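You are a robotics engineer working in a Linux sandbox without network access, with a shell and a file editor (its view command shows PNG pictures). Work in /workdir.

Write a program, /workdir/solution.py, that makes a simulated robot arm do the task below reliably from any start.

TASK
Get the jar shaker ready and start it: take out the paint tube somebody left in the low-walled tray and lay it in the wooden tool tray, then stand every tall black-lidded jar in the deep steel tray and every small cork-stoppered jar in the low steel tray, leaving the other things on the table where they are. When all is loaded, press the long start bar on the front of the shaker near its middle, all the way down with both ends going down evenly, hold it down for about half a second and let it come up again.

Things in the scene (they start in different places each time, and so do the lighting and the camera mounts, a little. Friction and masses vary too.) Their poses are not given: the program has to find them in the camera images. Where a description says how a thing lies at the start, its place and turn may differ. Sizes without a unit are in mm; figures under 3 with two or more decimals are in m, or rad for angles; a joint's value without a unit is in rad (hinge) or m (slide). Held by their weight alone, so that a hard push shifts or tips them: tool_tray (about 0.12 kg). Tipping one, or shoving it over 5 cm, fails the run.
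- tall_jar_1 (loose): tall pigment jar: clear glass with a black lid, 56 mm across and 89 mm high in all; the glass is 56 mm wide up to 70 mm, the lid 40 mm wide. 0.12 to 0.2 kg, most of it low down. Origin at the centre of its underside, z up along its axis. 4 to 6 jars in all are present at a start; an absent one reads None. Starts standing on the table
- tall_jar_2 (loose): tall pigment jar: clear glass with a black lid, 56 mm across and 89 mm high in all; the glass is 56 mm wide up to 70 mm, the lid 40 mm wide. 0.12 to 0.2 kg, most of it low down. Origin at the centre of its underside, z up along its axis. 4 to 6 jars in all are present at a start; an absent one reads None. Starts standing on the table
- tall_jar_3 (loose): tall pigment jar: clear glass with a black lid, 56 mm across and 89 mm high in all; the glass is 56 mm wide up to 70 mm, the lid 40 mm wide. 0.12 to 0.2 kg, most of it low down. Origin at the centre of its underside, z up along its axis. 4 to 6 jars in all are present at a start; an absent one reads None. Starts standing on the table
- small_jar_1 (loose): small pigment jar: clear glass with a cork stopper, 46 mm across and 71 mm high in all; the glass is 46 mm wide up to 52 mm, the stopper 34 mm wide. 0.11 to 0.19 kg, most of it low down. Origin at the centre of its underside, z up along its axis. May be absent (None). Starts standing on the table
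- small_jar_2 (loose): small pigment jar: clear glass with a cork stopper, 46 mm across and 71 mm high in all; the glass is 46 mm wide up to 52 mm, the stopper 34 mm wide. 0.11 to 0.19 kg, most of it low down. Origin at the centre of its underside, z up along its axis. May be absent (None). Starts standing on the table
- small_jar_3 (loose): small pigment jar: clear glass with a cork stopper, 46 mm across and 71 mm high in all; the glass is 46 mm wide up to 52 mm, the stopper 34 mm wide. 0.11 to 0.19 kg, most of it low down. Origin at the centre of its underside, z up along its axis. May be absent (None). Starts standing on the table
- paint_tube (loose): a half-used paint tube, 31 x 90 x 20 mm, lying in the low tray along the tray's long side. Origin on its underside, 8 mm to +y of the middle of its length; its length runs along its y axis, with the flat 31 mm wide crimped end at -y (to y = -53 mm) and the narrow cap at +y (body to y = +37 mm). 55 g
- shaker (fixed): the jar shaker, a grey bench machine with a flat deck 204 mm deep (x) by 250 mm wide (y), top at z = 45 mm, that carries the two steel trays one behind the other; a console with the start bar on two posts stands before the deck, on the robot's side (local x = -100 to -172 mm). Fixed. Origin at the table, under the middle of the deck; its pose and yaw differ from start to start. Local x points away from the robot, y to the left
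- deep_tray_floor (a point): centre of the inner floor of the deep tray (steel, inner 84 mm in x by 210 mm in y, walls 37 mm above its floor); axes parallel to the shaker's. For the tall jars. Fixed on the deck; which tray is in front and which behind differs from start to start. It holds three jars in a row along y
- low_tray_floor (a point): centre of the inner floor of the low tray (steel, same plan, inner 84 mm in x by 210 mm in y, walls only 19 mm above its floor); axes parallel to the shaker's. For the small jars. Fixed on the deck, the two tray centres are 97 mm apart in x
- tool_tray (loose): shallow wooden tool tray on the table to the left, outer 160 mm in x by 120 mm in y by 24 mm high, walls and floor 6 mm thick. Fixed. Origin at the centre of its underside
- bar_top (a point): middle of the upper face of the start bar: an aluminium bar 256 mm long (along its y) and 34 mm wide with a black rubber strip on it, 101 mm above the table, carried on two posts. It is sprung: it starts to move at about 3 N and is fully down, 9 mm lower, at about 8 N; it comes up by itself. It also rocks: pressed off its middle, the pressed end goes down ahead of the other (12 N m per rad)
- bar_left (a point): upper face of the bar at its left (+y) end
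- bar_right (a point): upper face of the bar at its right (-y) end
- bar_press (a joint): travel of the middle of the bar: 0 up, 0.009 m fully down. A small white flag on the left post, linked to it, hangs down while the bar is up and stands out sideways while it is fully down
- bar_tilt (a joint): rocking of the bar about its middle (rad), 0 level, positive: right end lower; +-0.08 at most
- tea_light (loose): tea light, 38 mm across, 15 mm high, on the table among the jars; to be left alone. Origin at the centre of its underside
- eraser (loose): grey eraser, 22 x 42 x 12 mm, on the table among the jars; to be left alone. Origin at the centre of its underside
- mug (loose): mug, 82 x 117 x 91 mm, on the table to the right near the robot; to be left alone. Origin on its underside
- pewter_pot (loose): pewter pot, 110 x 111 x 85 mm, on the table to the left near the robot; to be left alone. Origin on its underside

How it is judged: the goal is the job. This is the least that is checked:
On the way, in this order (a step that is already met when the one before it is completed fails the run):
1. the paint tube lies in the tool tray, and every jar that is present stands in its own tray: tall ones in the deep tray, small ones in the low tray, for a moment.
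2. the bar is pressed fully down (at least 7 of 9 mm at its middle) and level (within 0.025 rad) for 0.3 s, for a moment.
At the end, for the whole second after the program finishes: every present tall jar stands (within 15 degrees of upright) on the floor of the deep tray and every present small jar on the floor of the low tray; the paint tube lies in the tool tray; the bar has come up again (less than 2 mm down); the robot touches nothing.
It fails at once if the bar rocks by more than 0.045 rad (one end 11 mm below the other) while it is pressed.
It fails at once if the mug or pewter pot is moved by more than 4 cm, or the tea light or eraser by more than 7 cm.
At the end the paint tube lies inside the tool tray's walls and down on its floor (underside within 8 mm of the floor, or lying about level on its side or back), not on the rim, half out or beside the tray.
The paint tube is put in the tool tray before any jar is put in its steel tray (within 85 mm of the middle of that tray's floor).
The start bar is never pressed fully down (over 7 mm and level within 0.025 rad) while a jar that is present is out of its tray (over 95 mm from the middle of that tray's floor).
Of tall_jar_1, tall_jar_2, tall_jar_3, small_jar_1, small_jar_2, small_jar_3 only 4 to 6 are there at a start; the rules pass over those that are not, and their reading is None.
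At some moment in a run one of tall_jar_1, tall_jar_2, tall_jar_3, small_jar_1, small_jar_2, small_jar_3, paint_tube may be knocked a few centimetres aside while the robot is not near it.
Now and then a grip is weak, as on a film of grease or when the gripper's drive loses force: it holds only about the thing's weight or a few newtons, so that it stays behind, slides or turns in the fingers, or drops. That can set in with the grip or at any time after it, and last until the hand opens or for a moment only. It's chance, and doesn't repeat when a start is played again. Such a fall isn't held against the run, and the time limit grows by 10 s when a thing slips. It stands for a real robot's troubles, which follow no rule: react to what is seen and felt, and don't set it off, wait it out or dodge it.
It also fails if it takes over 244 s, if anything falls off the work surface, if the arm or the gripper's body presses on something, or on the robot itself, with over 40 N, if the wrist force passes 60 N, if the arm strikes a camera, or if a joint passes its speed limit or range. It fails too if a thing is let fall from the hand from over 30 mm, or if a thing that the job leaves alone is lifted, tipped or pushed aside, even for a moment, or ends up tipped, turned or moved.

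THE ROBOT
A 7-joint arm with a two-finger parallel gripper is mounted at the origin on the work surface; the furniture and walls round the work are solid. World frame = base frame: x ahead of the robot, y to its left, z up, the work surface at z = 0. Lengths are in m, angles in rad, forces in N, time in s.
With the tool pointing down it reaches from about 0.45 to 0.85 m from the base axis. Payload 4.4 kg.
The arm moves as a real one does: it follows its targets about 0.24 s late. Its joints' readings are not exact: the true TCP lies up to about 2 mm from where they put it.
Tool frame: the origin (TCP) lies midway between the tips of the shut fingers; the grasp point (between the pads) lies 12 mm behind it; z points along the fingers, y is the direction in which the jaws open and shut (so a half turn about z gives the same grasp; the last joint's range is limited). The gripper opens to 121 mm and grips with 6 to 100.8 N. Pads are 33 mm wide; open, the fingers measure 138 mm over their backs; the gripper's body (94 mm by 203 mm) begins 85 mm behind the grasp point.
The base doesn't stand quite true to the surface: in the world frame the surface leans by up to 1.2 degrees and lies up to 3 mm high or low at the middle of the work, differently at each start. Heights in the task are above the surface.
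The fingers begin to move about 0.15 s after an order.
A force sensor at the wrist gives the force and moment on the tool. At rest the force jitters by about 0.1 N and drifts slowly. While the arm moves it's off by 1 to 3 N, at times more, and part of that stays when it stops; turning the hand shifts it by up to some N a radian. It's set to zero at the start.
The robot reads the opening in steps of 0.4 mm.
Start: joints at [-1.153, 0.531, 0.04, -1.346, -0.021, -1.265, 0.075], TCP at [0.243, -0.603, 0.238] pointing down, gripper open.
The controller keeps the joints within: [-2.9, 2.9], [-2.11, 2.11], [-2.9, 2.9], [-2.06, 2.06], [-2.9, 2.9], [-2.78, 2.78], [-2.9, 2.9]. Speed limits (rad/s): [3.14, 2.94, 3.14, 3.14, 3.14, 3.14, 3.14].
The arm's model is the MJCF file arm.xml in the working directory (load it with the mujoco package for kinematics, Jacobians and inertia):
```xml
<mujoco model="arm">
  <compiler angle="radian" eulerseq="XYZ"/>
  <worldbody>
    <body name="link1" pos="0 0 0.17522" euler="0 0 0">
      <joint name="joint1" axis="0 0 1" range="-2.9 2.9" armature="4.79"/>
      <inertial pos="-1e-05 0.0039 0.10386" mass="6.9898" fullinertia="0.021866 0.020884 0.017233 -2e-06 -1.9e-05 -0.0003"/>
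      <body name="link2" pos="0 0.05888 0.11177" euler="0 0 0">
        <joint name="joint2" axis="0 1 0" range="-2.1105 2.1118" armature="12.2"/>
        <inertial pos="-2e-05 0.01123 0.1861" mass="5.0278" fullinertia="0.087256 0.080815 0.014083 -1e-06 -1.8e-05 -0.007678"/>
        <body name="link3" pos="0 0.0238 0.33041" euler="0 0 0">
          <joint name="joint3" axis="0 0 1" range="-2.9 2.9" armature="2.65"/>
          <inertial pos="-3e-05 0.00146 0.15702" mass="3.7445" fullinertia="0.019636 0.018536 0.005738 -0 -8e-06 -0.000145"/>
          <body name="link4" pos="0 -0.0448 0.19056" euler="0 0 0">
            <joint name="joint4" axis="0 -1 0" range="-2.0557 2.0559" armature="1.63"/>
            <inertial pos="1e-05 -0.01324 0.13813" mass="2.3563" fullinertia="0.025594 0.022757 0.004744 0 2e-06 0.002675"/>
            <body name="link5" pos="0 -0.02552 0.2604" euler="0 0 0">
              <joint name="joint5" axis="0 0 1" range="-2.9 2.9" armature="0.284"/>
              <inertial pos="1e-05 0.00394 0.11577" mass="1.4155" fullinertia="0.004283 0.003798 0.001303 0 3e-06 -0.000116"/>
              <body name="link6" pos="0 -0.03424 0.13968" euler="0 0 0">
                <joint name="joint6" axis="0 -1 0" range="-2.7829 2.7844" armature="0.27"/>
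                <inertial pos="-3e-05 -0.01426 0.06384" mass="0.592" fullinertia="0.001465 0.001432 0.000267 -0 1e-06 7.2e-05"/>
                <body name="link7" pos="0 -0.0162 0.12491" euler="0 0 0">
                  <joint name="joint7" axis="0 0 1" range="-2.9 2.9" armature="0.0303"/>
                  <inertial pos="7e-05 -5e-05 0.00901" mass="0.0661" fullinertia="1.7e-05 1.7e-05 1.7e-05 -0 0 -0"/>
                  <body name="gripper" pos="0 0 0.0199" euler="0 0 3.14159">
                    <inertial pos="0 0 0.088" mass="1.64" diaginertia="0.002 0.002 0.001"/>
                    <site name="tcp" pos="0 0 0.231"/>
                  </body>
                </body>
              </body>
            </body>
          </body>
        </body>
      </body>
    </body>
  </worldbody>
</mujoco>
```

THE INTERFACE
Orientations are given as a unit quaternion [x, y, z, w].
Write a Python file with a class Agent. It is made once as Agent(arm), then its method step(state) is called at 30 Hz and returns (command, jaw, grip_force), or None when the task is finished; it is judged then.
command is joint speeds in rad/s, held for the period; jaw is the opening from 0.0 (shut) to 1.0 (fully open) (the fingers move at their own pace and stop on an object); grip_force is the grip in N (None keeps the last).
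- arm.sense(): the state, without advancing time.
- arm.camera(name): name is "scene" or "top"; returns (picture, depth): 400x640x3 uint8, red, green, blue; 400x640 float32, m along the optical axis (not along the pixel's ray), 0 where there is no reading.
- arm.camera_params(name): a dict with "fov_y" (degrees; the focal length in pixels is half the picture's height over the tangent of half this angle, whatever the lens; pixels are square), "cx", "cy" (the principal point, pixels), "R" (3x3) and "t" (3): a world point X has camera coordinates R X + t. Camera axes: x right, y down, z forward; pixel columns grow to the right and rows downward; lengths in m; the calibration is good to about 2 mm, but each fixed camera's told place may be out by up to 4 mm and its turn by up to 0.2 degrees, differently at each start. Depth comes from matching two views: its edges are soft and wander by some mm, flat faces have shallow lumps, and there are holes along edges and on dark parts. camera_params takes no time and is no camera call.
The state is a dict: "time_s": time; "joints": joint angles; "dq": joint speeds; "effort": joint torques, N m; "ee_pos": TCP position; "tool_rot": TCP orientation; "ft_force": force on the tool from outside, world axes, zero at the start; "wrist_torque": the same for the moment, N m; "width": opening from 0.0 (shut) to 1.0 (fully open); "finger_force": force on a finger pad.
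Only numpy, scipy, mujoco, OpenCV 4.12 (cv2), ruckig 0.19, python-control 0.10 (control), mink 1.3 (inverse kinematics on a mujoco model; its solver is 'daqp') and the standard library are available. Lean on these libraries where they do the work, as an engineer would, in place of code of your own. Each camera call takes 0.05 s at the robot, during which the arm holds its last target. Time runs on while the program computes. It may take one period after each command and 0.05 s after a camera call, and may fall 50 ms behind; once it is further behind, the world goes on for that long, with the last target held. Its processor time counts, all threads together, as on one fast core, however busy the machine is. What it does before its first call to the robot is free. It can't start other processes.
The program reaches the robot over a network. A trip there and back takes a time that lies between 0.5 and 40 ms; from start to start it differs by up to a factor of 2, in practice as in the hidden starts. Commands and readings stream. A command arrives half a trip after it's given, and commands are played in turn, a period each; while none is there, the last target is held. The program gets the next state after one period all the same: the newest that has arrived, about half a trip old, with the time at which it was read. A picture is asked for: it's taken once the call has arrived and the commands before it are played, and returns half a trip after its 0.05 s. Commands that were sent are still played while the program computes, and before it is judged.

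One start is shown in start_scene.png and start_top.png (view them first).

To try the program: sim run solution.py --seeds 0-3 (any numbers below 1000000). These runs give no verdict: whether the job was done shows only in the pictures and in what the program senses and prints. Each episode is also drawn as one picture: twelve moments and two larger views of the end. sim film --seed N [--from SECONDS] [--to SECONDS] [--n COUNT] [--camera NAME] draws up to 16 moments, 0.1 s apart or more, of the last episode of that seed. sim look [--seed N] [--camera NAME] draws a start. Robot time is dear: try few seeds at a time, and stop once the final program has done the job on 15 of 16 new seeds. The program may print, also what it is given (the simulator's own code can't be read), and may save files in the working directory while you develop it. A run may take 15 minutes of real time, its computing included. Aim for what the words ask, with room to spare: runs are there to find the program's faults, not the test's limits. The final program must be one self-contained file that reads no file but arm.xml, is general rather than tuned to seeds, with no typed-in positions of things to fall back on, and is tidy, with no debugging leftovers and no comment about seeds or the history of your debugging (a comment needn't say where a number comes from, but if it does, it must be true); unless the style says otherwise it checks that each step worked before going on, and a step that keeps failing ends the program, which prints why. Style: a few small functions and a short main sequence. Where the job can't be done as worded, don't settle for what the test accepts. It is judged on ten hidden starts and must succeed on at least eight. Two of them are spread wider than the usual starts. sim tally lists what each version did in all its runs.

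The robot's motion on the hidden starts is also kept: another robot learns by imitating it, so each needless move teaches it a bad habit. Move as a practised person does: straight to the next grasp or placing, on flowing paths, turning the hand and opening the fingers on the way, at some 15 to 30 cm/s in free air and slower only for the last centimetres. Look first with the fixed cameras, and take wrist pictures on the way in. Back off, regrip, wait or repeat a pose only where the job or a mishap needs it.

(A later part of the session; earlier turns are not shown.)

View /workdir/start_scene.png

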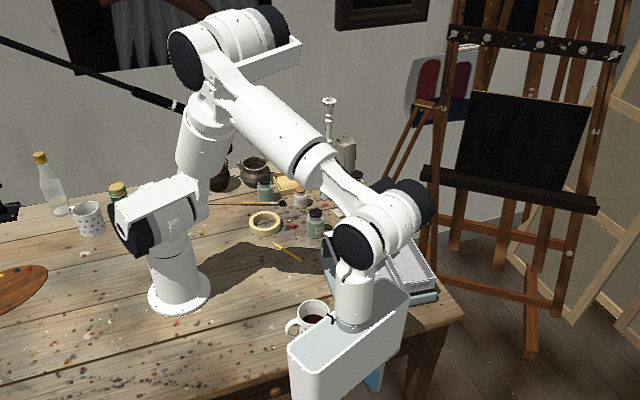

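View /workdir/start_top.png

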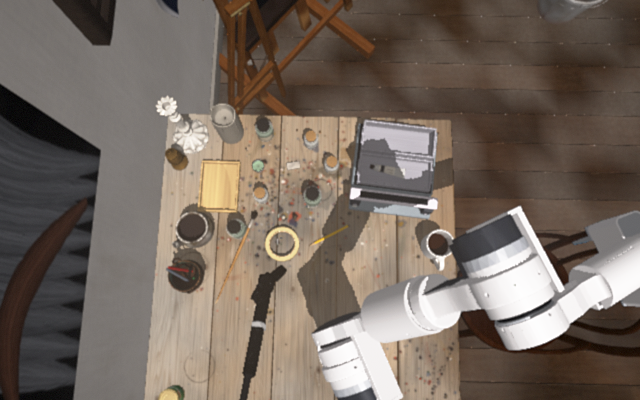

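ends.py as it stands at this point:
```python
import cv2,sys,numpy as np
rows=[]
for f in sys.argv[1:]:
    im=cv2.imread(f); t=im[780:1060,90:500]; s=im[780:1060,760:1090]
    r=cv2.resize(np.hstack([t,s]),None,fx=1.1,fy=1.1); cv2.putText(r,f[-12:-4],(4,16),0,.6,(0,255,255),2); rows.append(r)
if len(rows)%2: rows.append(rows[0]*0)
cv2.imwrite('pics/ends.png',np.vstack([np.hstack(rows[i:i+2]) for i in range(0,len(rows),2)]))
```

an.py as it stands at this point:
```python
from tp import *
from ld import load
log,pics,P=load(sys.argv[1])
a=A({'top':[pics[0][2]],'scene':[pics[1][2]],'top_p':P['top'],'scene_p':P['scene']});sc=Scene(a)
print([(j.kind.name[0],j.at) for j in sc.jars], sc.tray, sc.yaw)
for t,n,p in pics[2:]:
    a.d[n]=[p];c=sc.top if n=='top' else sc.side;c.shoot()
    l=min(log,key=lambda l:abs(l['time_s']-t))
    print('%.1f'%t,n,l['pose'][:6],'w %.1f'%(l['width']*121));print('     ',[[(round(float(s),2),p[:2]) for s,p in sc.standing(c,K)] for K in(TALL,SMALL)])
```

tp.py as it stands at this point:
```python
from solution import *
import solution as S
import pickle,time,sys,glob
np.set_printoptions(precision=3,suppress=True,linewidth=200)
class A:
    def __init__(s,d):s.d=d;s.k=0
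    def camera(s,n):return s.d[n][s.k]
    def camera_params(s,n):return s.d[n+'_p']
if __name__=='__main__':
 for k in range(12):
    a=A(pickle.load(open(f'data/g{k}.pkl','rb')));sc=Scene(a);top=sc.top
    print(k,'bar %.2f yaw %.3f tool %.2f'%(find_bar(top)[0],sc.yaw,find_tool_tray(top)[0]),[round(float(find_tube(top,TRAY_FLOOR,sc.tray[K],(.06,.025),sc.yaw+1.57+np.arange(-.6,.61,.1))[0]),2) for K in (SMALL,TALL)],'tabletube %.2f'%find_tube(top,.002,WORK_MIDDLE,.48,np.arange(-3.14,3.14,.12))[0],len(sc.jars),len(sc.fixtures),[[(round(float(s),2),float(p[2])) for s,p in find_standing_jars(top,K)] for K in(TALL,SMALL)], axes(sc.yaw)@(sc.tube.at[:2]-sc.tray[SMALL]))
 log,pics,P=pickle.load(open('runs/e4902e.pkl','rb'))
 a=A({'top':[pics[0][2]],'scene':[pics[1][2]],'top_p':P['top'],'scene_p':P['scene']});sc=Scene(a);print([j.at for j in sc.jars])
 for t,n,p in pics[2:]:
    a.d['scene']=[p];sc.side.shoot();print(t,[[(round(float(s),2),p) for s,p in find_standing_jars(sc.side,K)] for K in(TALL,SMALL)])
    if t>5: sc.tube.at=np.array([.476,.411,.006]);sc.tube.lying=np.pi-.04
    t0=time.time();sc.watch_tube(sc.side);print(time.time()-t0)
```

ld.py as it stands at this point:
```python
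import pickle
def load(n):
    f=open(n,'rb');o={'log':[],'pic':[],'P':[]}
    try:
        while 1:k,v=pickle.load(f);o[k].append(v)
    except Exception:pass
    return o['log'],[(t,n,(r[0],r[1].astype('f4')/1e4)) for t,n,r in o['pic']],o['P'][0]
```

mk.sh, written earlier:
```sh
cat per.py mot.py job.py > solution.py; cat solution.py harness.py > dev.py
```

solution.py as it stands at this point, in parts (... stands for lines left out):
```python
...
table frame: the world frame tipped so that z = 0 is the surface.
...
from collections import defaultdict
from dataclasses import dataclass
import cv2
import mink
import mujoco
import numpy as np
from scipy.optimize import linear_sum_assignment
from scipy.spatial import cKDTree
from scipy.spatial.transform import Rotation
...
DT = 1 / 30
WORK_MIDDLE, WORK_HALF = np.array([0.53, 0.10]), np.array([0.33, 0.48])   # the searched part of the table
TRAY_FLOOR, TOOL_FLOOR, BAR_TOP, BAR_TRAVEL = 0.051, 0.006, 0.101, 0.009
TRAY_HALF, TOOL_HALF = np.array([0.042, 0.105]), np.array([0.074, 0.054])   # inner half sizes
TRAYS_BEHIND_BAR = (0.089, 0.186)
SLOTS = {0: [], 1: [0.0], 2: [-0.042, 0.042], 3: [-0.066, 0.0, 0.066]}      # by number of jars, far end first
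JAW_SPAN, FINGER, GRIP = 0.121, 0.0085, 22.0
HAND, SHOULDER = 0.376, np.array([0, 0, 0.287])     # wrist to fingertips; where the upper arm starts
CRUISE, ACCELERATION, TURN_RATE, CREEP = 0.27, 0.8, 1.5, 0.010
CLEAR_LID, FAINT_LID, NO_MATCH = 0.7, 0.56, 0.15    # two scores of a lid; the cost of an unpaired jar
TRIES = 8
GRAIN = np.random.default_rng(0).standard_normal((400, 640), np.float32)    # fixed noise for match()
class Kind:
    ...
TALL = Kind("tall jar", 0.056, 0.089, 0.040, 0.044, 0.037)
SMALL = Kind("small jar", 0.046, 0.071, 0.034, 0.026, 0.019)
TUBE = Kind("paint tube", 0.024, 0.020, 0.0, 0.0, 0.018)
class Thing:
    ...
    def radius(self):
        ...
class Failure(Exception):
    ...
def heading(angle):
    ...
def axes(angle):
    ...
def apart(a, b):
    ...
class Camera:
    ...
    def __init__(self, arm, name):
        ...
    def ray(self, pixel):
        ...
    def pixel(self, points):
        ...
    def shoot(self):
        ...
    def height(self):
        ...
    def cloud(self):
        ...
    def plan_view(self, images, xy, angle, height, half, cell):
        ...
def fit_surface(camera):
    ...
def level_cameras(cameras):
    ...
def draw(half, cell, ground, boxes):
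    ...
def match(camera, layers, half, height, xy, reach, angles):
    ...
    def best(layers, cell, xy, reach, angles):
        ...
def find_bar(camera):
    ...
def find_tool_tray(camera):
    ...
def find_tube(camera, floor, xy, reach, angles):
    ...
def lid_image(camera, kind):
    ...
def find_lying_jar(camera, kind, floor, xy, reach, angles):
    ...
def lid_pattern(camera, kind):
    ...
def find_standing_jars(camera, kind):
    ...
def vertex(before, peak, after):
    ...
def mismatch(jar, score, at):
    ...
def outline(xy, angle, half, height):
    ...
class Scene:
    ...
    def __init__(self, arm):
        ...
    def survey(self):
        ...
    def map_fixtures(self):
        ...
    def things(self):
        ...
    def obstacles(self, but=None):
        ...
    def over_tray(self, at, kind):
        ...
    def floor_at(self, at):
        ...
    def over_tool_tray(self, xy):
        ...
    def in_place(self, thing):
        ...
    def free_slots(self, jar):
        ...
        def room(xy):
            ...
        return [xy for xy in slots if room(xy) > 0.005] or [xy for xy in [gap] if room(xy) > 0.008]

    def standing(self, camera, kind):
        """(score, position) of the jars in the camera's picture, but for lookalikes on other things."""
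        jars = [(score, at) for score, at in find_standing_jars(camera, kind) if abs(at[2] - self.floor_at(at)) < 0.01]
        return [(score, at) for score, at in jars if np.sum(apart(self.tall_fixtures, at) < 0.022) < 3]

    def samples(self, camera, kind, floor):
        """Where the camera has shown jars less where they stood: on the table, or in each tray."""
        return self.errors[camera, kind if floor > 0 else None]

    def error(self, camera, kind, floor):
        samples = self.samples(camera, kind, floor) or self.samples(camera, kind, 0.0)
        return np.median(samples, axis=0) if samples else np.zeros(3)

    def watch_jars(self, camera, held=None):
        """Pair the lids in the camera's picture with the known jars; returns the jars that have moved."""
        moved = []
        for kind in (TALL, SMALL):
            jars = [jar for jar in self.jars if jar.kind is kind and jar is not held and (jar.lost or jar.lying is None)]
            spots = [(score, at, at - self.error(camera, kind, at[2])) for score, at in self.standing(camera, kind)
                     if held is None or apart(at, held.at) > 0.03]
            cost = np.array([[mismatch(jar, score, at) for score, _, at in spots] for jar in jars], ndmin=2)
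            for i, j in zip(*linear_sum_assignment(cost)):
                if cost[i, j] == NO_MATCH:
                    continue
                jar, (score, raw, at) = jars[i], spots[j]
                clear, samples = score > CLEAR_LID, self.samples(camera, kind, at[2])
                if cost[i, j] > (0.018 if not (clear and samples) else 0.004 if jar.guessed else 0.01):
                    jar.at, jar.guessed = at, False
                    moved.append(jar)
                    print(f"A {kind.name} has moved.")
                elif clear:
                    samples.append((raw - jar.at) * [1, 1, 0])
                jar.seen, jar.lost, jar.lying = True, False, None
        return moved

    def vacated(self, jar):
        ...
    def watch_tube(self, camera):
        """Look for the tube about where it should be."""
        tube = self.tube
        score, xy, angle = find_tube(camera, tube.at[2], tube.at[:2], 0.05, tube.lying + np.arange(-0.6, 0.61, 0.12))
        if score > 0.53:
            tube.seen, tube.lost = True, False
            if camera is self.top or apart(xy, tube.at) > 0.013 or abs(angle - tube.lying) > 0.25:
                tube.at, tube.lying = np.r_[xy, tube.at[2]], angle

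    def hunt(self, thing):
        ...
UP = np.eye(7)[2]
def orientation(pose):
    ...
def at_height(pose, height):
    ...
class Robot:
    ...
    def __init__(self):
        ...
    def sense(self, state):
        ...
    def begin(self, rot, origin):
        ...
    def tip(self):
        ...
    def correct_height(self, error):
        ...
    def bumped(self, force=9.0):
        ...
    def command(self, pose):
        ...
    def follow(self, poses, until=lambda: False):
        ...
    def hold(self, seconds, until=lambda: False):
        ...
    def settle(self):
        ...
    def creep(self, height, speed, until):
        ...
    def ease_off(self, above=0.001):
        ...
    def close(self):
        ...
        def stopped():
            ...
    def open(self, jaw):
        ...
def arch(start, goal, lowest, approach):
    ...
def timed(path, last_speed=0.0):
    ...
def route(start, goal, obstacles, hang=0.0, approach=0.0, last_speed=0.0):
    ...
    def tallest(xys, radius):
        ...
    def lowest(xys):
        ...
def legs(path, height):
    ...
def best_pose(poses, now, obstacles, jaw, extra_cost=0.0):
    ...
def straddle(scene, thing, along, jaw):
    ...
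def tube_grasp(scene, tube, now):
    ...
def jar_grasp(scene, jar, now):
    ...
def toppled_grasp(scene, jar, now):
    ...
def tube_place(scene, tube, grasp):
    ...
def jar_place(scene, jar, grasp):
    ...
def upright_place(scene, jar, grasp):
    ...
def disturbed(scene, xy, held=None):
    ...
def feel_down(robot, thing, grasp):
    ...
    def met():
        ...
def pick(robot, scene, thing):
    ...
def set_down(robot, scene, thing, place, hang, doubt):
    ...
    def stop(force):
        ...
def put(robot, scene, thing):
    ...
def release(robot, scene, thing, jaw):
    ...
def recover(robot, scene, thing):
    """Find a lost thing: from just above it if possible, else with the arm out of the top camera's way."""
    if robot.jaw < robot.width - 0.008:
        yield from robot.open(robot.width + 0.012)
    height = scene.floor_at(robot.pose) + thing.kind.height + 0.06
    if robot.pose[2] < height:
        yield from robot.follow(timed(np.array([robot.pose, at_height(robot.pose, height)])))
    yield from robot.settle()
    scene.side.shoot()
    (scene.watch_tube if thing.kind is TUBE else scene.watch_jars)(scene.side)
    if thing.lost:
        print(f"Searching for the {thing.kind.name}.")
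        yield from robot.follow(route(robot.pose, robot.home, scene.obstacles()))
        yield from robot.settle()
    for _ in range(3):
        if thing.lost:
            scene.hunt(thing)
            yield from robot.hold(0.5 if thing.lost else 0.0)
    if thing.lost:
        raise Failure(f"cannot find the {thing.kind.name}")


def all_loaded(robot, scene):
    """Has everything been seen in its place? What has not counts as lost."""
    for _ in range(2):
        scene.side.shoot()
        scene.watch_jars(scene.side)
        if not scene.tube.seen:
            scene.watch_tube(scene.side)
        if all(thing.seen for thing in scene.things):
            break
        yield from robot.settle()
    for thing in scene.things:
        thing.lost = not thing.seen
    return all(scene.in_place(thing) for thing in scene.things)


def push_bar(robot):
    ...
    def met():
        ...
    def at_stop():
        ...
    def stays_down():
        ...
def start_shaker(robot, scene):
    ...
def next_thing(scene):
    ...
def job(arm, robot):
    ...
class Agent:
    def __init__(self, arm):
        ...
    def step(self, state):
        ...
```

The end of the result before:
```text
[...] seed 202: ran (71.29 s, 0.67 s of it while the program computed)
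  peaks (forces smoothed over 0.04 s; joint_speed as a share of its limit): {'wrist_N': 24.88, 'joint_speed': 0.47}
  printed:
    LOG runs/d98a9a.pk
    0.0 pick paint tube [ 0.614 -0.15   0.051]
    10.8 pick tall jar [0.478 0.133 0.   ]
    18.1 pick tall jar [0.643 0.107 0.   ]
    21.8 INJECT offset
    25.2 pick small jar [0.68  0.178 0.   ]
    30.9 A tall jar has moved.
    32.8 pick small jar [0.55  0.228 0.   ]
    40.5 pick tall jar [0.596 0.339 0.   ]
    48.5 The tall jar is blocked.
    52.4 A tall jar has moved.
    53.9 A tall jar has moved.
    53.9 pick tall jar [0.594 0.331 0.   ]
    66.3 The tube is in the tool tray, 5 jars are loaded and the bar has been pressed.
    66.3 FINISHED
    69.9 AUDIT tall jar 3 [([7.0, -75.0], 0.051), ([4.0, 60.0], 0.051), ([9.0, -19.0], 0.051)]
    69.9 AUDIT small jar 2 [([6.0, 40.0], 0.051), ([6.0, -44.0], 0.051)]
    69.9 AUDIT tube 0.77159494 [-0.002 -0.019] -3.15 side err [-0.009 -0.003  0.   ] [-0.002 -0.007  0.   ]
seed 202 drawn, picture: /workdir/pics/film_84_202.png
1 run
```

```bash
cd /workdir && sim run solution.py --seeds 210-213 | tee /tmp/o; python ends.py $(grep -o '/workdir/pics/film.*png' /tmp/o)
```

View /workdir/pics/ends.png

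```text
seed 210: ran (64.65 s, 0.38 s of it while the program computed)
  peaks (forces smoothed over 0.04 s; joint_speed as a share of its limit): {'wrist_N': 16.48, 'joint_speed': 0.45}
  printed:
    A tall jar has moved.
    A tall jar has moved.
    A tall jar has moved.
    A tall jar has moved.
    A tall jar has moved.
    The tube is in the tool tray, 6 jars are loaded and the bar has been pressed.
seed 211: ran (56.03 s, 0.33 s of it while the program computed)
  peaks (forces smoothed over 0.04 s; joint_speed as a share of its limit): {'wrist_N': 19.96, 'joint_speed': 0.43}
  printed:
    The tube is in the tool tray, 5 jars are loaded and the bar has been pressed.
seed 212: ran (47.23 s, 0.72 s of it while the program computed)
  peaks (forces smoothed over 0.04 s; joint_speed as a share of its limit): {'wrist_N': 21.59, 'joint_speed': 0.27}
  printed:
    The tube is in the tool tray, 4 jars are loaded and the bar has been pressed.
seed 213: ran (64.6 s, 0.43 s of it while the program computed)
  peaks (forces smoothed over 0.04 s; joint_speed as a share of its limit): {'wrist_N': 20.61, 'joint_speed': 0.22}
  printed:
    The tube is in the tool tray, 6 jars are loaded and the bar has been pressed.
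seed 210 drawn, picture: /workdir/pics/film_88_210.png
seed 211 drawn, picture: /workdir/pics/film_88_211.png
seed 212 drawn, picture: /workdir/pics/film_88_212.png
seed 213 drawn, picture: /workdir/pics/film_88_213.png
4 run
```

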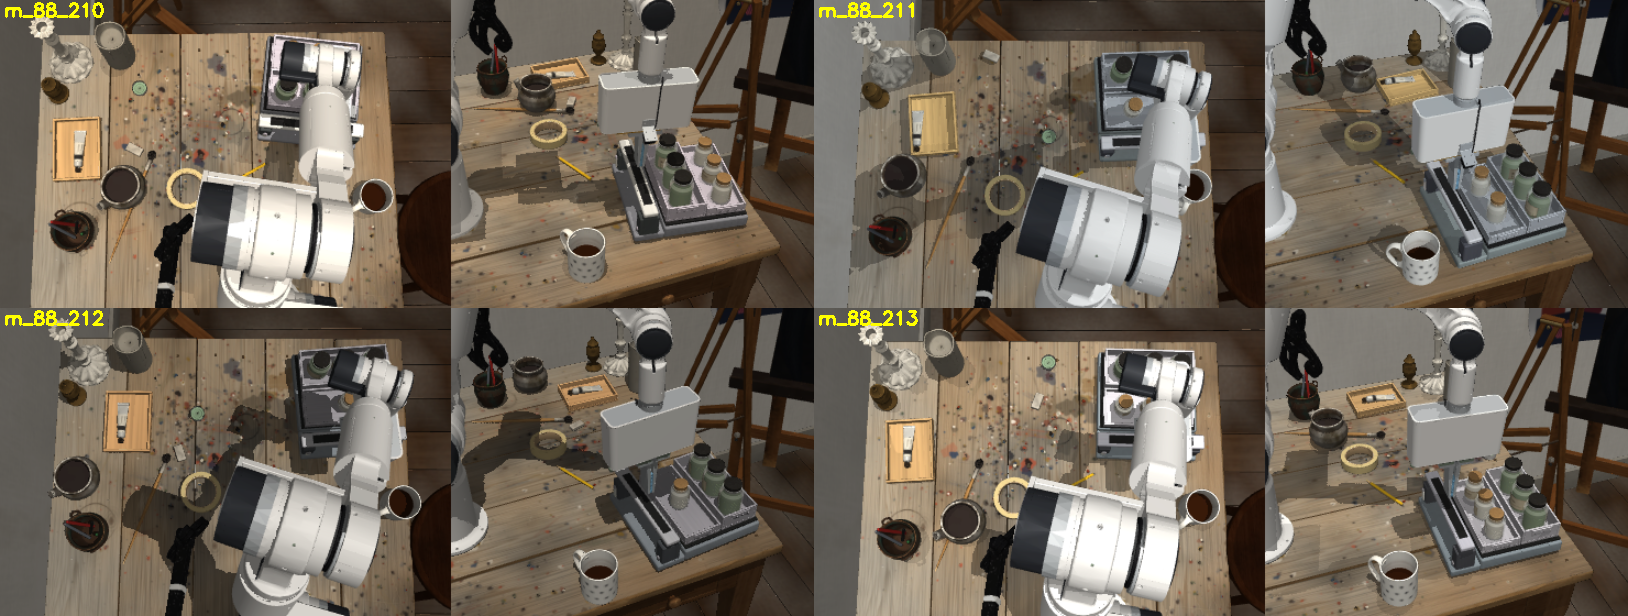

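```bash
cd /workdir && sh mk.sh; sed -i 's/^AUDIT=True/AUDIT=True/; s/print(f"A {kind.name} has moved.")/print(f"A {kind.name} has moved.", camera.name, old, at, score, cost[i,j], len(samples), self.error(camera,kind,at[2]))/; s/^                jar, (score, raw, at) = jars\[i\], spots\[j\]/&; old=jar.at/' dev.py; sim run dev.py --seeds 210 | tee /tmp/o; python an.py $(grep -o 'runs/.*pk' /tmp/o) | sed 's/array//g'
```

```text
seed 210: ran (68.2 s, 0.74 s of it while the program computed)
  peaks (forces smoothed over 0.04 s; joint_speed as a share of its limit): {'wrist_N': 16.45, 'joint_speed': 0.45}
  printed:
    LOG runs/b07ceb.pk
    11.4 A tall jar has moved. scene [0.463 0.289 0.   ] [0.464 0.307 0.   ] 0.92451483 0.01844978534698139 0 [0. 0. 0.]
    11.4 A tall jar has moved. scene [0.602 0.053 0.   ] [0.603 0.069 0.   ] 0.8730131 0.016158864416061566 1 [0.001 0.017 0.   ]
    14.2 A tall jar has moved. scene [0.464 0.307 0.   ] [0.462 0.285 0.   ] 0.90255755 0.022037556209095043 4 [0.002 0.022 0.   ]
    14.2 A tall jar has moved. scene [0.603 0.069 0.   ] [0.601 0.049 0.   ] 0.8935841 0.020396615314420056 5 [0.001 0.021 0.   ]
    40.4 A tall jar has moved. scene [0.462 0.285 0.   ] [0.471 0.35  0.   ] 0.88950914 0.0652594107463675 27 [0.002 0.022 0.   ]
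    63.1 The tube is in the tool tray, 6 jars are loaded and the bar has been pressed.
    63.1 FINISHED
    66.8 AUDIT tall jar 3 [([0.0, -61.0], 0.051), ([2.0, -1.0], 0.051), ([3.0, 68.0], 0.051)]
    66.8 AUDIT small jar 3 [([2.0, -2.0], 0.051), ([3.0, 63.0], 0.051), ([2.0, -68.0], 0.051)]
    66.8 AUDIT tube 0.78648865 [ 0.001 -0.022] -3.17 side err [0.002 0.022 0.   ] [0.004 0.016 0.   ]
seed 210 drawn, picture: /workdir/pics/film_89_210.png
1 run
[('t', ([0.463, 0.289, 0.   ])), ('t', ([0.442, 0.116, 0.   ])), ('t', ([0.602, 0.053, 0.   ])), ('s', ([0.6  , 0.142, 0.   ])), ('s', ([0.474, 0.205, 0.   ])), ('s', ([0.568, 0.223, 0.   ]))] {Kind(name='small jar', width=0.046, height=0.071, lid=0.034, grip=0.026, wall=0.019): ([ 0.626, -0.137]), Kind(name='tall jar', width=0.056, height=0.089, lid=0.04, grip=0.044, wall=0.037): ([ 0.53 , -0.126])} -0.12000000000000055
11.4 scene [0.414 0.46  0.01  0.03  0.    0.   ] w 25.2
      [[(0.92, ([0.464, 0.307])), (0.9, ([0.444, 0.133])), (0.87, ([0.603, 0.069])), (0.51, ([0.286, 0.373]))], [(0.8, ([0.476, 0.226])), (0.79, ([0.604, 0.164])), (0.77, ([0.571, 0.248]))]]
14.2 scene [0.603 0.069 0.131 1.35  0.    0.   ] w 84.1
      [[(0.93, ([0.444, 0.133])), (0.9, ([0.464, 0.306])), (0.89, ([0.603, 0.07 ]))], [(0.81, ([0.476, 0.226])), (0.78, ([0.571, 0.247])), (0.64, ([0.604, 0.164]))]]
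14.6 scene [0.601 0.049 0.124 1.35  0.    0.   ] w 84.1
      [[(0.92, ([0.444, 0.132])), (0.91, ([0.464, 0.307])), (0.89, ([0.604, 0.071]))], [(0.8, ([0.476, 0.226])), (0.78, ([0.571, 0.247]))]]
19.5 top [ 0.523 -0.191  0.096  1.451  0.     0.   ] w 53.7
      [[(0.97, ([0.463, 0.289])), (0.96, ([0.442, 0.116]))], [(0.94, ([0.6  , 0.142])), (0.91, ([0.475, 0.205])), (0.9, ([0.568, 0.223]))]]
21.7 scene [0.442 0.116 0.121 1.05  0.1   0.   ] w 84.1
      [[(0.92, ([0.444, 0.133])), (0.66, ([ 0.522, -0.179])), (0.51, ([0.286, 0.372]))], [(0.8, ([0.604, 0.164])), (0.79, ([0.477, 0.226]))]]
25.2 scene [ 0.53  -0.126  0.183  1.451  0.1    0.   ] w 54.1
      [[(0.91, ([0.464, 0.307])), (0.68, ([ 0.522, -0.179]))], [(0.81, ([0.476, 0.226])), (0.8, ([0.602, 0.163])), (0.77, ([0.571, 0.248]))]]
26.8 top [ 0.531 -0.126  0.097  1.451  0.1    0.   ] w 54.1
      [[(0.97, ([0.463, 0.289])), (0.82, ([ 0.519, -0.188]))], [(0.94, ([0.6  , 0.142])), (0.91, ([0.474, 0.205])), (0.9, ([0.568, 0.223]))]]
28.8 scene [0.6   0.142 0.103 1.35  0.    0.   ] w 74.1
      [[(0.91, ([0.464, 0.307])), (0.68, ([ 0.531, -0.115])), (0.66, ([ 0.522, -0.179])), (0.5, ([0.286, 0.372]))], [(0.81, ([0.476, 0.227])), (0.75, ([0.572, 0.247])), (0.54, ([0.603, 0.163]))]]
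32.3 scene [ 0.618 -0.203  0.142  1.451  0.     0.   ] w 44.8
      [[(0.9, ([0.464, 0.306])), (0.71, ([ 0.534, -0.11 ])), (0.64, ([ 0.522, -0.179]))], [(0.8, ([0.476, 0.227])), (0.77, ([0.572, 0.248]))]]
33.9 top [ 0.619 -0.203  0.077  1.451  0.     0.   ] w 44.8
      [[(0.97, ([0.463, 0.289]))], [(0.91, ([0.474, 0.205])), (0.9, ([0.568, 0.223]))]]
36.5 scene [0.568 0.223 0.103 2.1   0.    0.   ] w 74.1
      [[(0.92, ([0.464, 0.307])), (0.67, ([ 0.522, -0.179])), (0.67, ([ 0.53 , -0.115])), (0.5, ([0.323, 0.364]))], [(0.86, ([ 0.623, -0.188])), (0.76, ([0.476, 0.226])), (0.56, ([0.57 , 0.243]))]]
40.4 scene [ 0.626 -0.137  0.142  1.451  0.     0.   ] w 44.5
      [[(0.89, ([0.473, 0.371])), (0.69, ([ 0.521, -0.179])), (0.68, ([ 0.534, -0.113]))], [(0.85, ([ 0.622, -0.189])), (0.78, ([0.476, 0.227]))]]
42.0 top [ 0.627 -0.137  0.077  1.451  0.     0.   ] w 44.5
      [[(0.95, ([0.472, 0.353]))], [(0.91, ([0.474, 0.205]))]]
44.4 scene [0.474 0.205 0.104 1.35  0.    0.   ] w 74.1
      [[(0.87, ([0.473, 0.371])), (0.69, ([ 0.53 , -0.115])), (0.67, ([ 0.522, -0.179])), (0.54, ([0.286, 0.373]))], [(0.91, ([ 0.63 , -0.122])), (0.86, ([ 0.623, -0.188])), (0.54, ([0.476, 0.226]))]]
48.0 scene [ 0.634 -0.072  0.142  1.451  0.     0.   ] w 44.8
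      [[(0.89, ([0.473, 0.371])), (0.67, ([ 0.522, -0.179])), (0.67, ([ 0.53 , -0.115])), (0.52, ([0.323, 0.364]))], [(0.91, ([ 0.63 , -0.122])), (0.86, ([ 0.623, -0.188]))]]
49.3 top [ 0.635 -0.072  0.081  1.451  0.     0.   ] w 44.8
      [[(0.95, ([0.472, 0.353])), (0.93, ([ 0.523, -0.186]))], [(0.96, ([ 0.621, -0.205]))]]
52.0 scene [0.471 0.35  0.121 1.5   0.    0.   ] w 84.1
      [[(0.9, ([0.473, 0.372])), (0.67, ([ 0.53 , -0.115])), (0.66, ([ 0.522, -0.179]))], [(0.91, ([ 0.63 , -0.122])), (0.87, ([ 0.639, -0.058])), (0.86, ([ 0.623, -0.188]))]]
56.0 scene [ 0.538 -0.06   0.182  1.451  0.     0.   ] w 53.4
      [[(0.67, ([ 0.522, -0.179])), (0.66, ([ 0.531, -0.115]))], [(0.91, ([ 0.63 , -0.122])), (0.9, ([ 0.638, -0.059])), (0.86, ([ 0.622, -0.188]))]]
57.8 top [ 0.538 -0.06   0.095  1.451  0.     0.   ] w 53.4
      [[(0.93, ([ 0.523, -0.186]))], [(0.96, ([ 0.621, -0.205])), (0.53, ([ 0.625, -0.146]))]]
58.7 scene [ 0.512 -0.076  0.193  1.451  0.     0.011] w 68.9
      [[(0.85, ([ 0.542, -0.043])), (0.67, ([ 0.522, -0.179])), (0.65, ([ 0.532, -0.114])), (0.54, ([0.286, 0.372]))], [(0.91, ([ 0.63 , -0.122])), (0.9, ([ 0.638, -0.059])), (0.86, ([ 0.622, -0.188]))]]
66.8 top [ 0.243 -0.605  0.232 -1.187  0.009  0.006] w 0.4
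      [[(0.93, ([ 0.523, -0.186])), (0.92, ([ 0.532, -0.127])), (0.92, ([ 0.541, -0.058]))], [(0.97, ([ 0.628, -0.139])), (0.97, ([ 0.636, -0.075])), (0.96, ([ 0.621, -0.205]))]]
```

```bash
cd /workdir && python - <<'E'
s=open('solution.py').read()
def rep(a,b):
    global s
    assert s.count(a)==1,a
    s=s.replace(a,b)
rep('''    def watch_jars(self, camera, held=None):
        """Pair the lids in the camera's picture with the known jars; returns the jars that have moved."""
        moved = []
''','''    def align_side(self):
        """Learn how far out the scene camera's slanting view is, from the jars: most are still where they were."""
        for kind in (TALL, SMALL):
            offsets = [at - jar.at for score, at in self.standing(self.side, kind) if score > CLEAR_LID
                       for jar in self.jars if jar.kind is kind]
            self.samples(self.side, kind, 0.0).extend(d for d in offsets if np.linalg.norm(d) < 0.04)

    def watch_jars(self, camera, held=None):
        """Pair the lids in the camera's picture with the known jars; returns the jars that have moved."""
        if camera is self.side and not self.samples(camera, None, 0.0):
            self.align_side()
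        moved = []
''')
rep('''        tube = self.tube
        score, xy, angle = find_tube(camera, tube.at[2], tube.at[:2], 0.05, tube.lying + np.arange(-0.6, 0.61, 0.12))
        if score > 0.53:
            tube.seen, tube.lost = True, False
''','''        tube, error = self.tube, self.error(camera, None, 0.0)[:2]
        turns = tube.lying + np.arange(-0.6, 0.61, 0.12)
        score, xy, angle = find_tube(camera, tube.at[2], tube.at[:2] + error, 0.05, turns)
        if score > 0.53:
            tube.seen, tube.lost, xy = True, False, xy - error
''')
rep('''    (scene.watch_tube if thing.kind is TUBE else scene.watch_jars)(scene.side)
''','''    scene.watch_jars(scene.side)
    if thing.kind is TUBE:
        scene.watch_tube(scene.side)
''')
rep("self.samples(camera, kind, floor) or self.samples(camera, kind, 0.0)","self.samples(camera, kind, floor) or self.samples(camera)")
rep("def samples(self, camera, kind, floor):","def samples(self, camera, kind=None, floor=0.0):")
rep("def error(self, camera, kind, floor):","def error(self, camera, kind=None, floor=0.0):")
rep("self.samples(self.side, kind, 0.0)","self.samples(self.side)")
rep("self.samples(camera, None, 0.0)","self.samples(camera)")
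rep("self.error(camera, None, 0.0)","self.error(camera)")
open('solution.py','w').write(s)
E
cat > an3.py <<'E'
from tp import *
from ld import load
for f in sorted(glob.glob('runs/*.pk')):
    log,pics,P=load(f)
    a=A({'top':[pics[0][2]],'scene':[pics[1][2]],'top_p':P['top'],'scene_p':P['scene']});sc=Scene(a)
    sc.align_side(); n0=np.array(sc.samples(sc.side)).reshape(-1,3)[:,:2]*1e3; sc.errors.clear()
    t,n,p=[p for p in pics[2:] if p[1]=='scene'][0]
    a.d[n]=[p];sc.side.shoot();sc.align_side()
    print(f,len(sc.jars),'start',n0.round().tolist(),'\n   %.1f'%t,(np.array(sc.samples(sc.side)).reshape(-1,3)[:,:2]*1e3).round().tolist(),'bias %.4f %.4f'%(sc.top.bias,sc.side.bias)); sc.watch_jars(sc.side)
    # tube as both cameras see it at the end
    r={}
    for t,n,p in pics[2:]:
        a.d[n]=[p];c=sc.top if n=='top' else sc.side
        if t>pics[-1][0]-18:
            c.shoot(); s,xy,an=find_tube(c,TOOL_FLOOR,sc.tool_tray,.05,np.r_[np.arange(-.4,.41,.1),np.pi+np.arange(-.4,.41,.1)])
            if s>.53:r[n]=xy
    if len(r)==2: print('   tube side-top',((r['scene']-r['top'])*1e3).round(),'error',(sc.error(sc.side)*1e3).round())
E
python an3.py
```

```text
runs/08ddc3.pk 4 start [[-2.0, 4.0]] 
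   10.6 [[-1.0, 6.0], [0.0, 7.0], [-0.0, 6.0], [-1.0, 8.0]] bias -0.0053 0.0046
   tube side-top [-1. -1.] error [-1.  7.  0.]
runs/4384e3.pk 5 start [[4.0, 7.0], [5.0, 10.0]] 
   10.3 [[5.0, 7.0], [4.0, 10.0], [4.0, 10.0], [5.0, 10.0]] bias -0.0016 -0.0015
   tube side-top [3. 1.] error [ 4. 10.  0.]
runs/8cf32b.pk 6 start [[1.0, -3.0], [2.0, -2.0]] 
   10.9 [[1.0, 0.0], [2.0, 1.0], [2.0, -2.0], [1.0, 6.0], [1.0, 3.0]] bias -0.0040 0.0002
   tube side-top [-1. -6.] error [1. 1. 0.]
runs/979776.pk 5 start [[-2.0, 2.0], [-2.0, 1.0]] 
   10.0 [[-2.0, 4.0], [-3.0, 0.0], [-3.0, 4.0], [-3.0, 4.0], [-4.0, 4.0]] bias -0.0001 0.0008
   tube side-top [-3. -6.] error [-3.  4.  0.]
runs/b07ceb.pk 6 start [[1.0, 16.0]] 
   11.4 [[1.0, 18.0], [1.0, 17.0], [1.0, 16.0], [1.0, 21.0], [4.0, 22.0], [3.0, 25.0]] bias -0.0034 -0.0019
runs/bd3a90.pk 4 start [[-1.0, -8.0], [2.0, 4.0]] 
   10.3 [[0.0, -4.0], [1.0, -4.0], [1.0, 3.0], [1.0, 2.0]] bias -0.0031 0.0025
   tube side-top [ -1. -11.] error [ 1. -1.  0.]
runs/ca096f.pk 4 start [[1.0, 2.0]] 
   10.6 [[-1.0, -2.0], [-0.0, -2.0], [1.0, 1.0], [1.0, 1.0]] bias -0.0005 -0.0019
   tube side-top [ -1. -12.] error [ 0. -1.  0.]
runs/d98a9a.pk 5 start [[-8.0, -4.0]] 
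   10.6 [[-8.0, -4.0], [-9.0, -4.0], [-8.0, -4.0], [-9.0, -2.0], [-9.0, -1.0]] bias -0.0047 -0.0067
   tube side-top [ -8. -14.] error [-9. -4.  0.]
runs/ee71c1.pk 5 start [[5.0, 3.0], [6.0, 4.0]] 
   10.2 [[6.0, 3.0], [6.0, 5.0], [6.0, 4.0], [7.0, 6.0]] bias -0.0088 -0.0026
   tube side-top [ 4. -5.] error [6. 4. 0.]
runs/f97090.pk 6 start [[0.0, 2.0], [1.0, 5.0]] 
   11.0 [[1.0, 4.0], [1.0, 3.0], [1.0, 3.0], [0.0, 6.0], [3.0, 3.0]] bias 0.0060 0.0063
   tube side-top [ 1. -4.] error [1. 3. 0.]
runs/ff4b4e.pk 4 start [] 
   6.7 [[-5.0, 7.0], [-4.0, 8.0], [-6.0, 9.0], [-5.0, 9.0]] bias -0.0058 -0.0038
   tube side-top [-8.  7.] error [-5.  8.  0.]
```

```bash
cd /workdir && python -m pyflakes solution.py; sim run solution.py --seeds 220-223 | tee /tmp/o; python ends.py $(grep -o '/workdir/pics/film.*png' /tmp/o)
```

View /workdir/pics/ends.png

```text
seed 220: ran (69.83 s, 0.74 s of it while the program computed)
  peaks (forces smoothed over 0.04 s; joint_speed as a share of its limit): {'wrist_N': 20.88, 'joint_speed': 0.45}
  printed:
    A small jar has moved.
    The tall jar slipped.
    A tall jar has moved.
    The tube is in the tool tray, 6 jars are loaded and the bar has been pressed.
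seed 221: ran (51.33 s, 0.71 s of it while the program computed)
  peaks (forces smoothed over 0.04 s; joint_speed as a share of its limit): {'wrist_N': 24.99, 'joint_speed': 0.21}
  printed:
    The tube is in the tool tray, 4 jars are loaded and the bar has been pressed.
seed 222: ran (65.19 s, 0.72 s of it while the program computed)
  peaks (forces smoothed over 0.04 s; joint_speed as a share of its limit): {'wrist_N': 18.08, 'joint_speed': 0.64}
  printed:
    A tall jar has moved.
    The tube is in the tool tray, 6 jars are loaded and the bar has been pressed.
seed 223: ran (67.29 s, 0.73 s of it while the program computed)
  peaks (forces smoothed over 0.04 s; joint_speed as a share of its limit): {'wrist_N': 21.95, 'joint_speed': 0.48}
  printed:
    The tall jar slipped.
    A tall jar has moved.
    A tall jar has moved.
    A small jar has moved.
    The tube is in the tool tray, 5 jars are loaded and the bar has been pressed.
seed 220 drawn, picture: /workdir/pics/film_93_220.png
seed 221 drawn, picture: /workdir/pics/film_93_221.png
seed 222 drawn, picture: /workdir/pics/film_93_222.png
seed 223 drawn, picture: /workdir/pics/film_93_223.png
4 run
```

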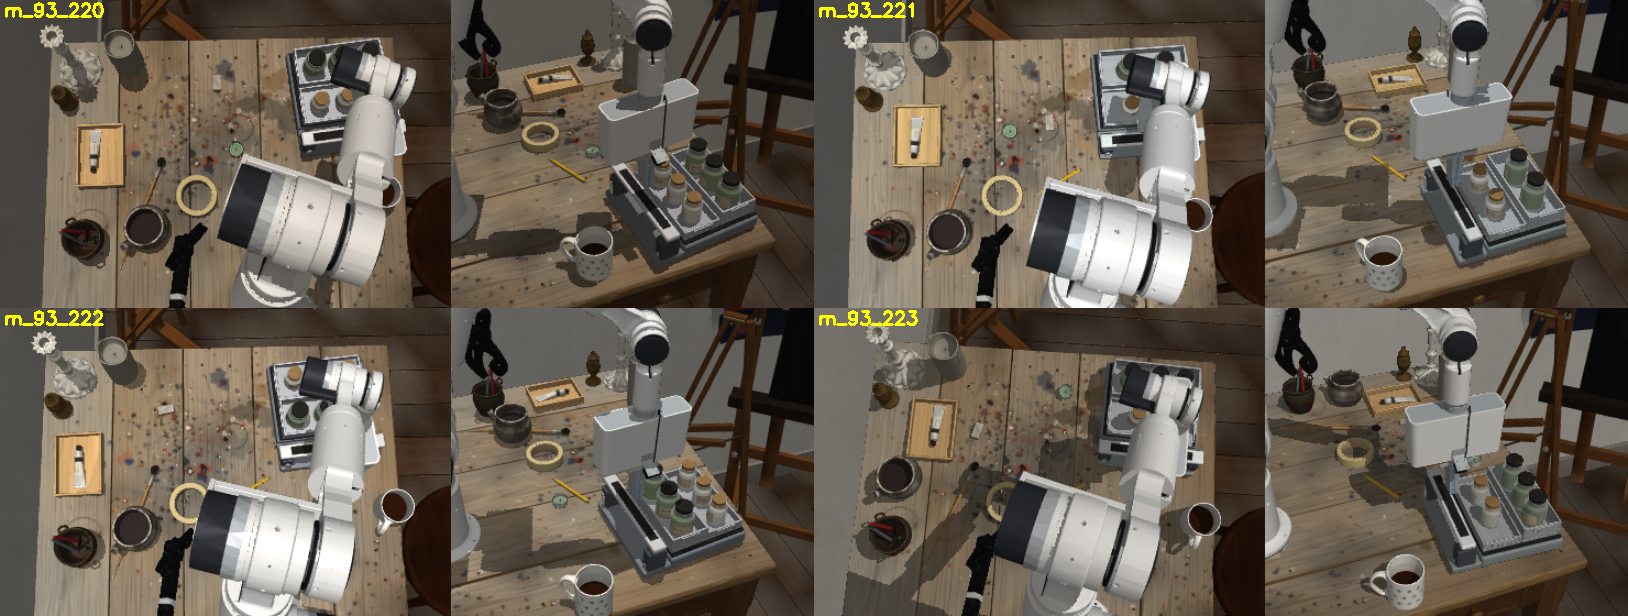

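View /workdir/pics/film_93_223.png

```bash
cd /workdir && cat > se.py <<'E'
# start (top camera, RGB) beside the end of the episode, and their difference
import cv2,sys,subprocess,numpy as np,re
rows=[]
for f in sys.argv[1:]:
    s=re.findall(r'_(\d+)\.png',f)[0]
    p=subprocess.run(['sim','look','--seed',s,'--camera','top'],capture_output=True,text=True).stdout.split()[-1]
    a=cv2.imread(p); e=cv2.imread(f)[675:1125,:600]
    e=cv2.resize(e,(533,400),interpolation=cv2.INTER_AREA); a=a[:,53:586]
    r=np.hstack([x[95:320,80:440] for x in (a,e,cv2.addWeighted(a,.5,e,.5,0))]); r=cv2.resize(r,None,fx=1.4,fy=1.4)
    cv2.putText(r,s,(4,16),0,.6,(0,255,255),2); rows.append(r)
cv2.imwrite('pics/se.png',np.vstack(rows))
E
python se.py pics/film_93_22*.png
```

View /workdir/pics/se.png

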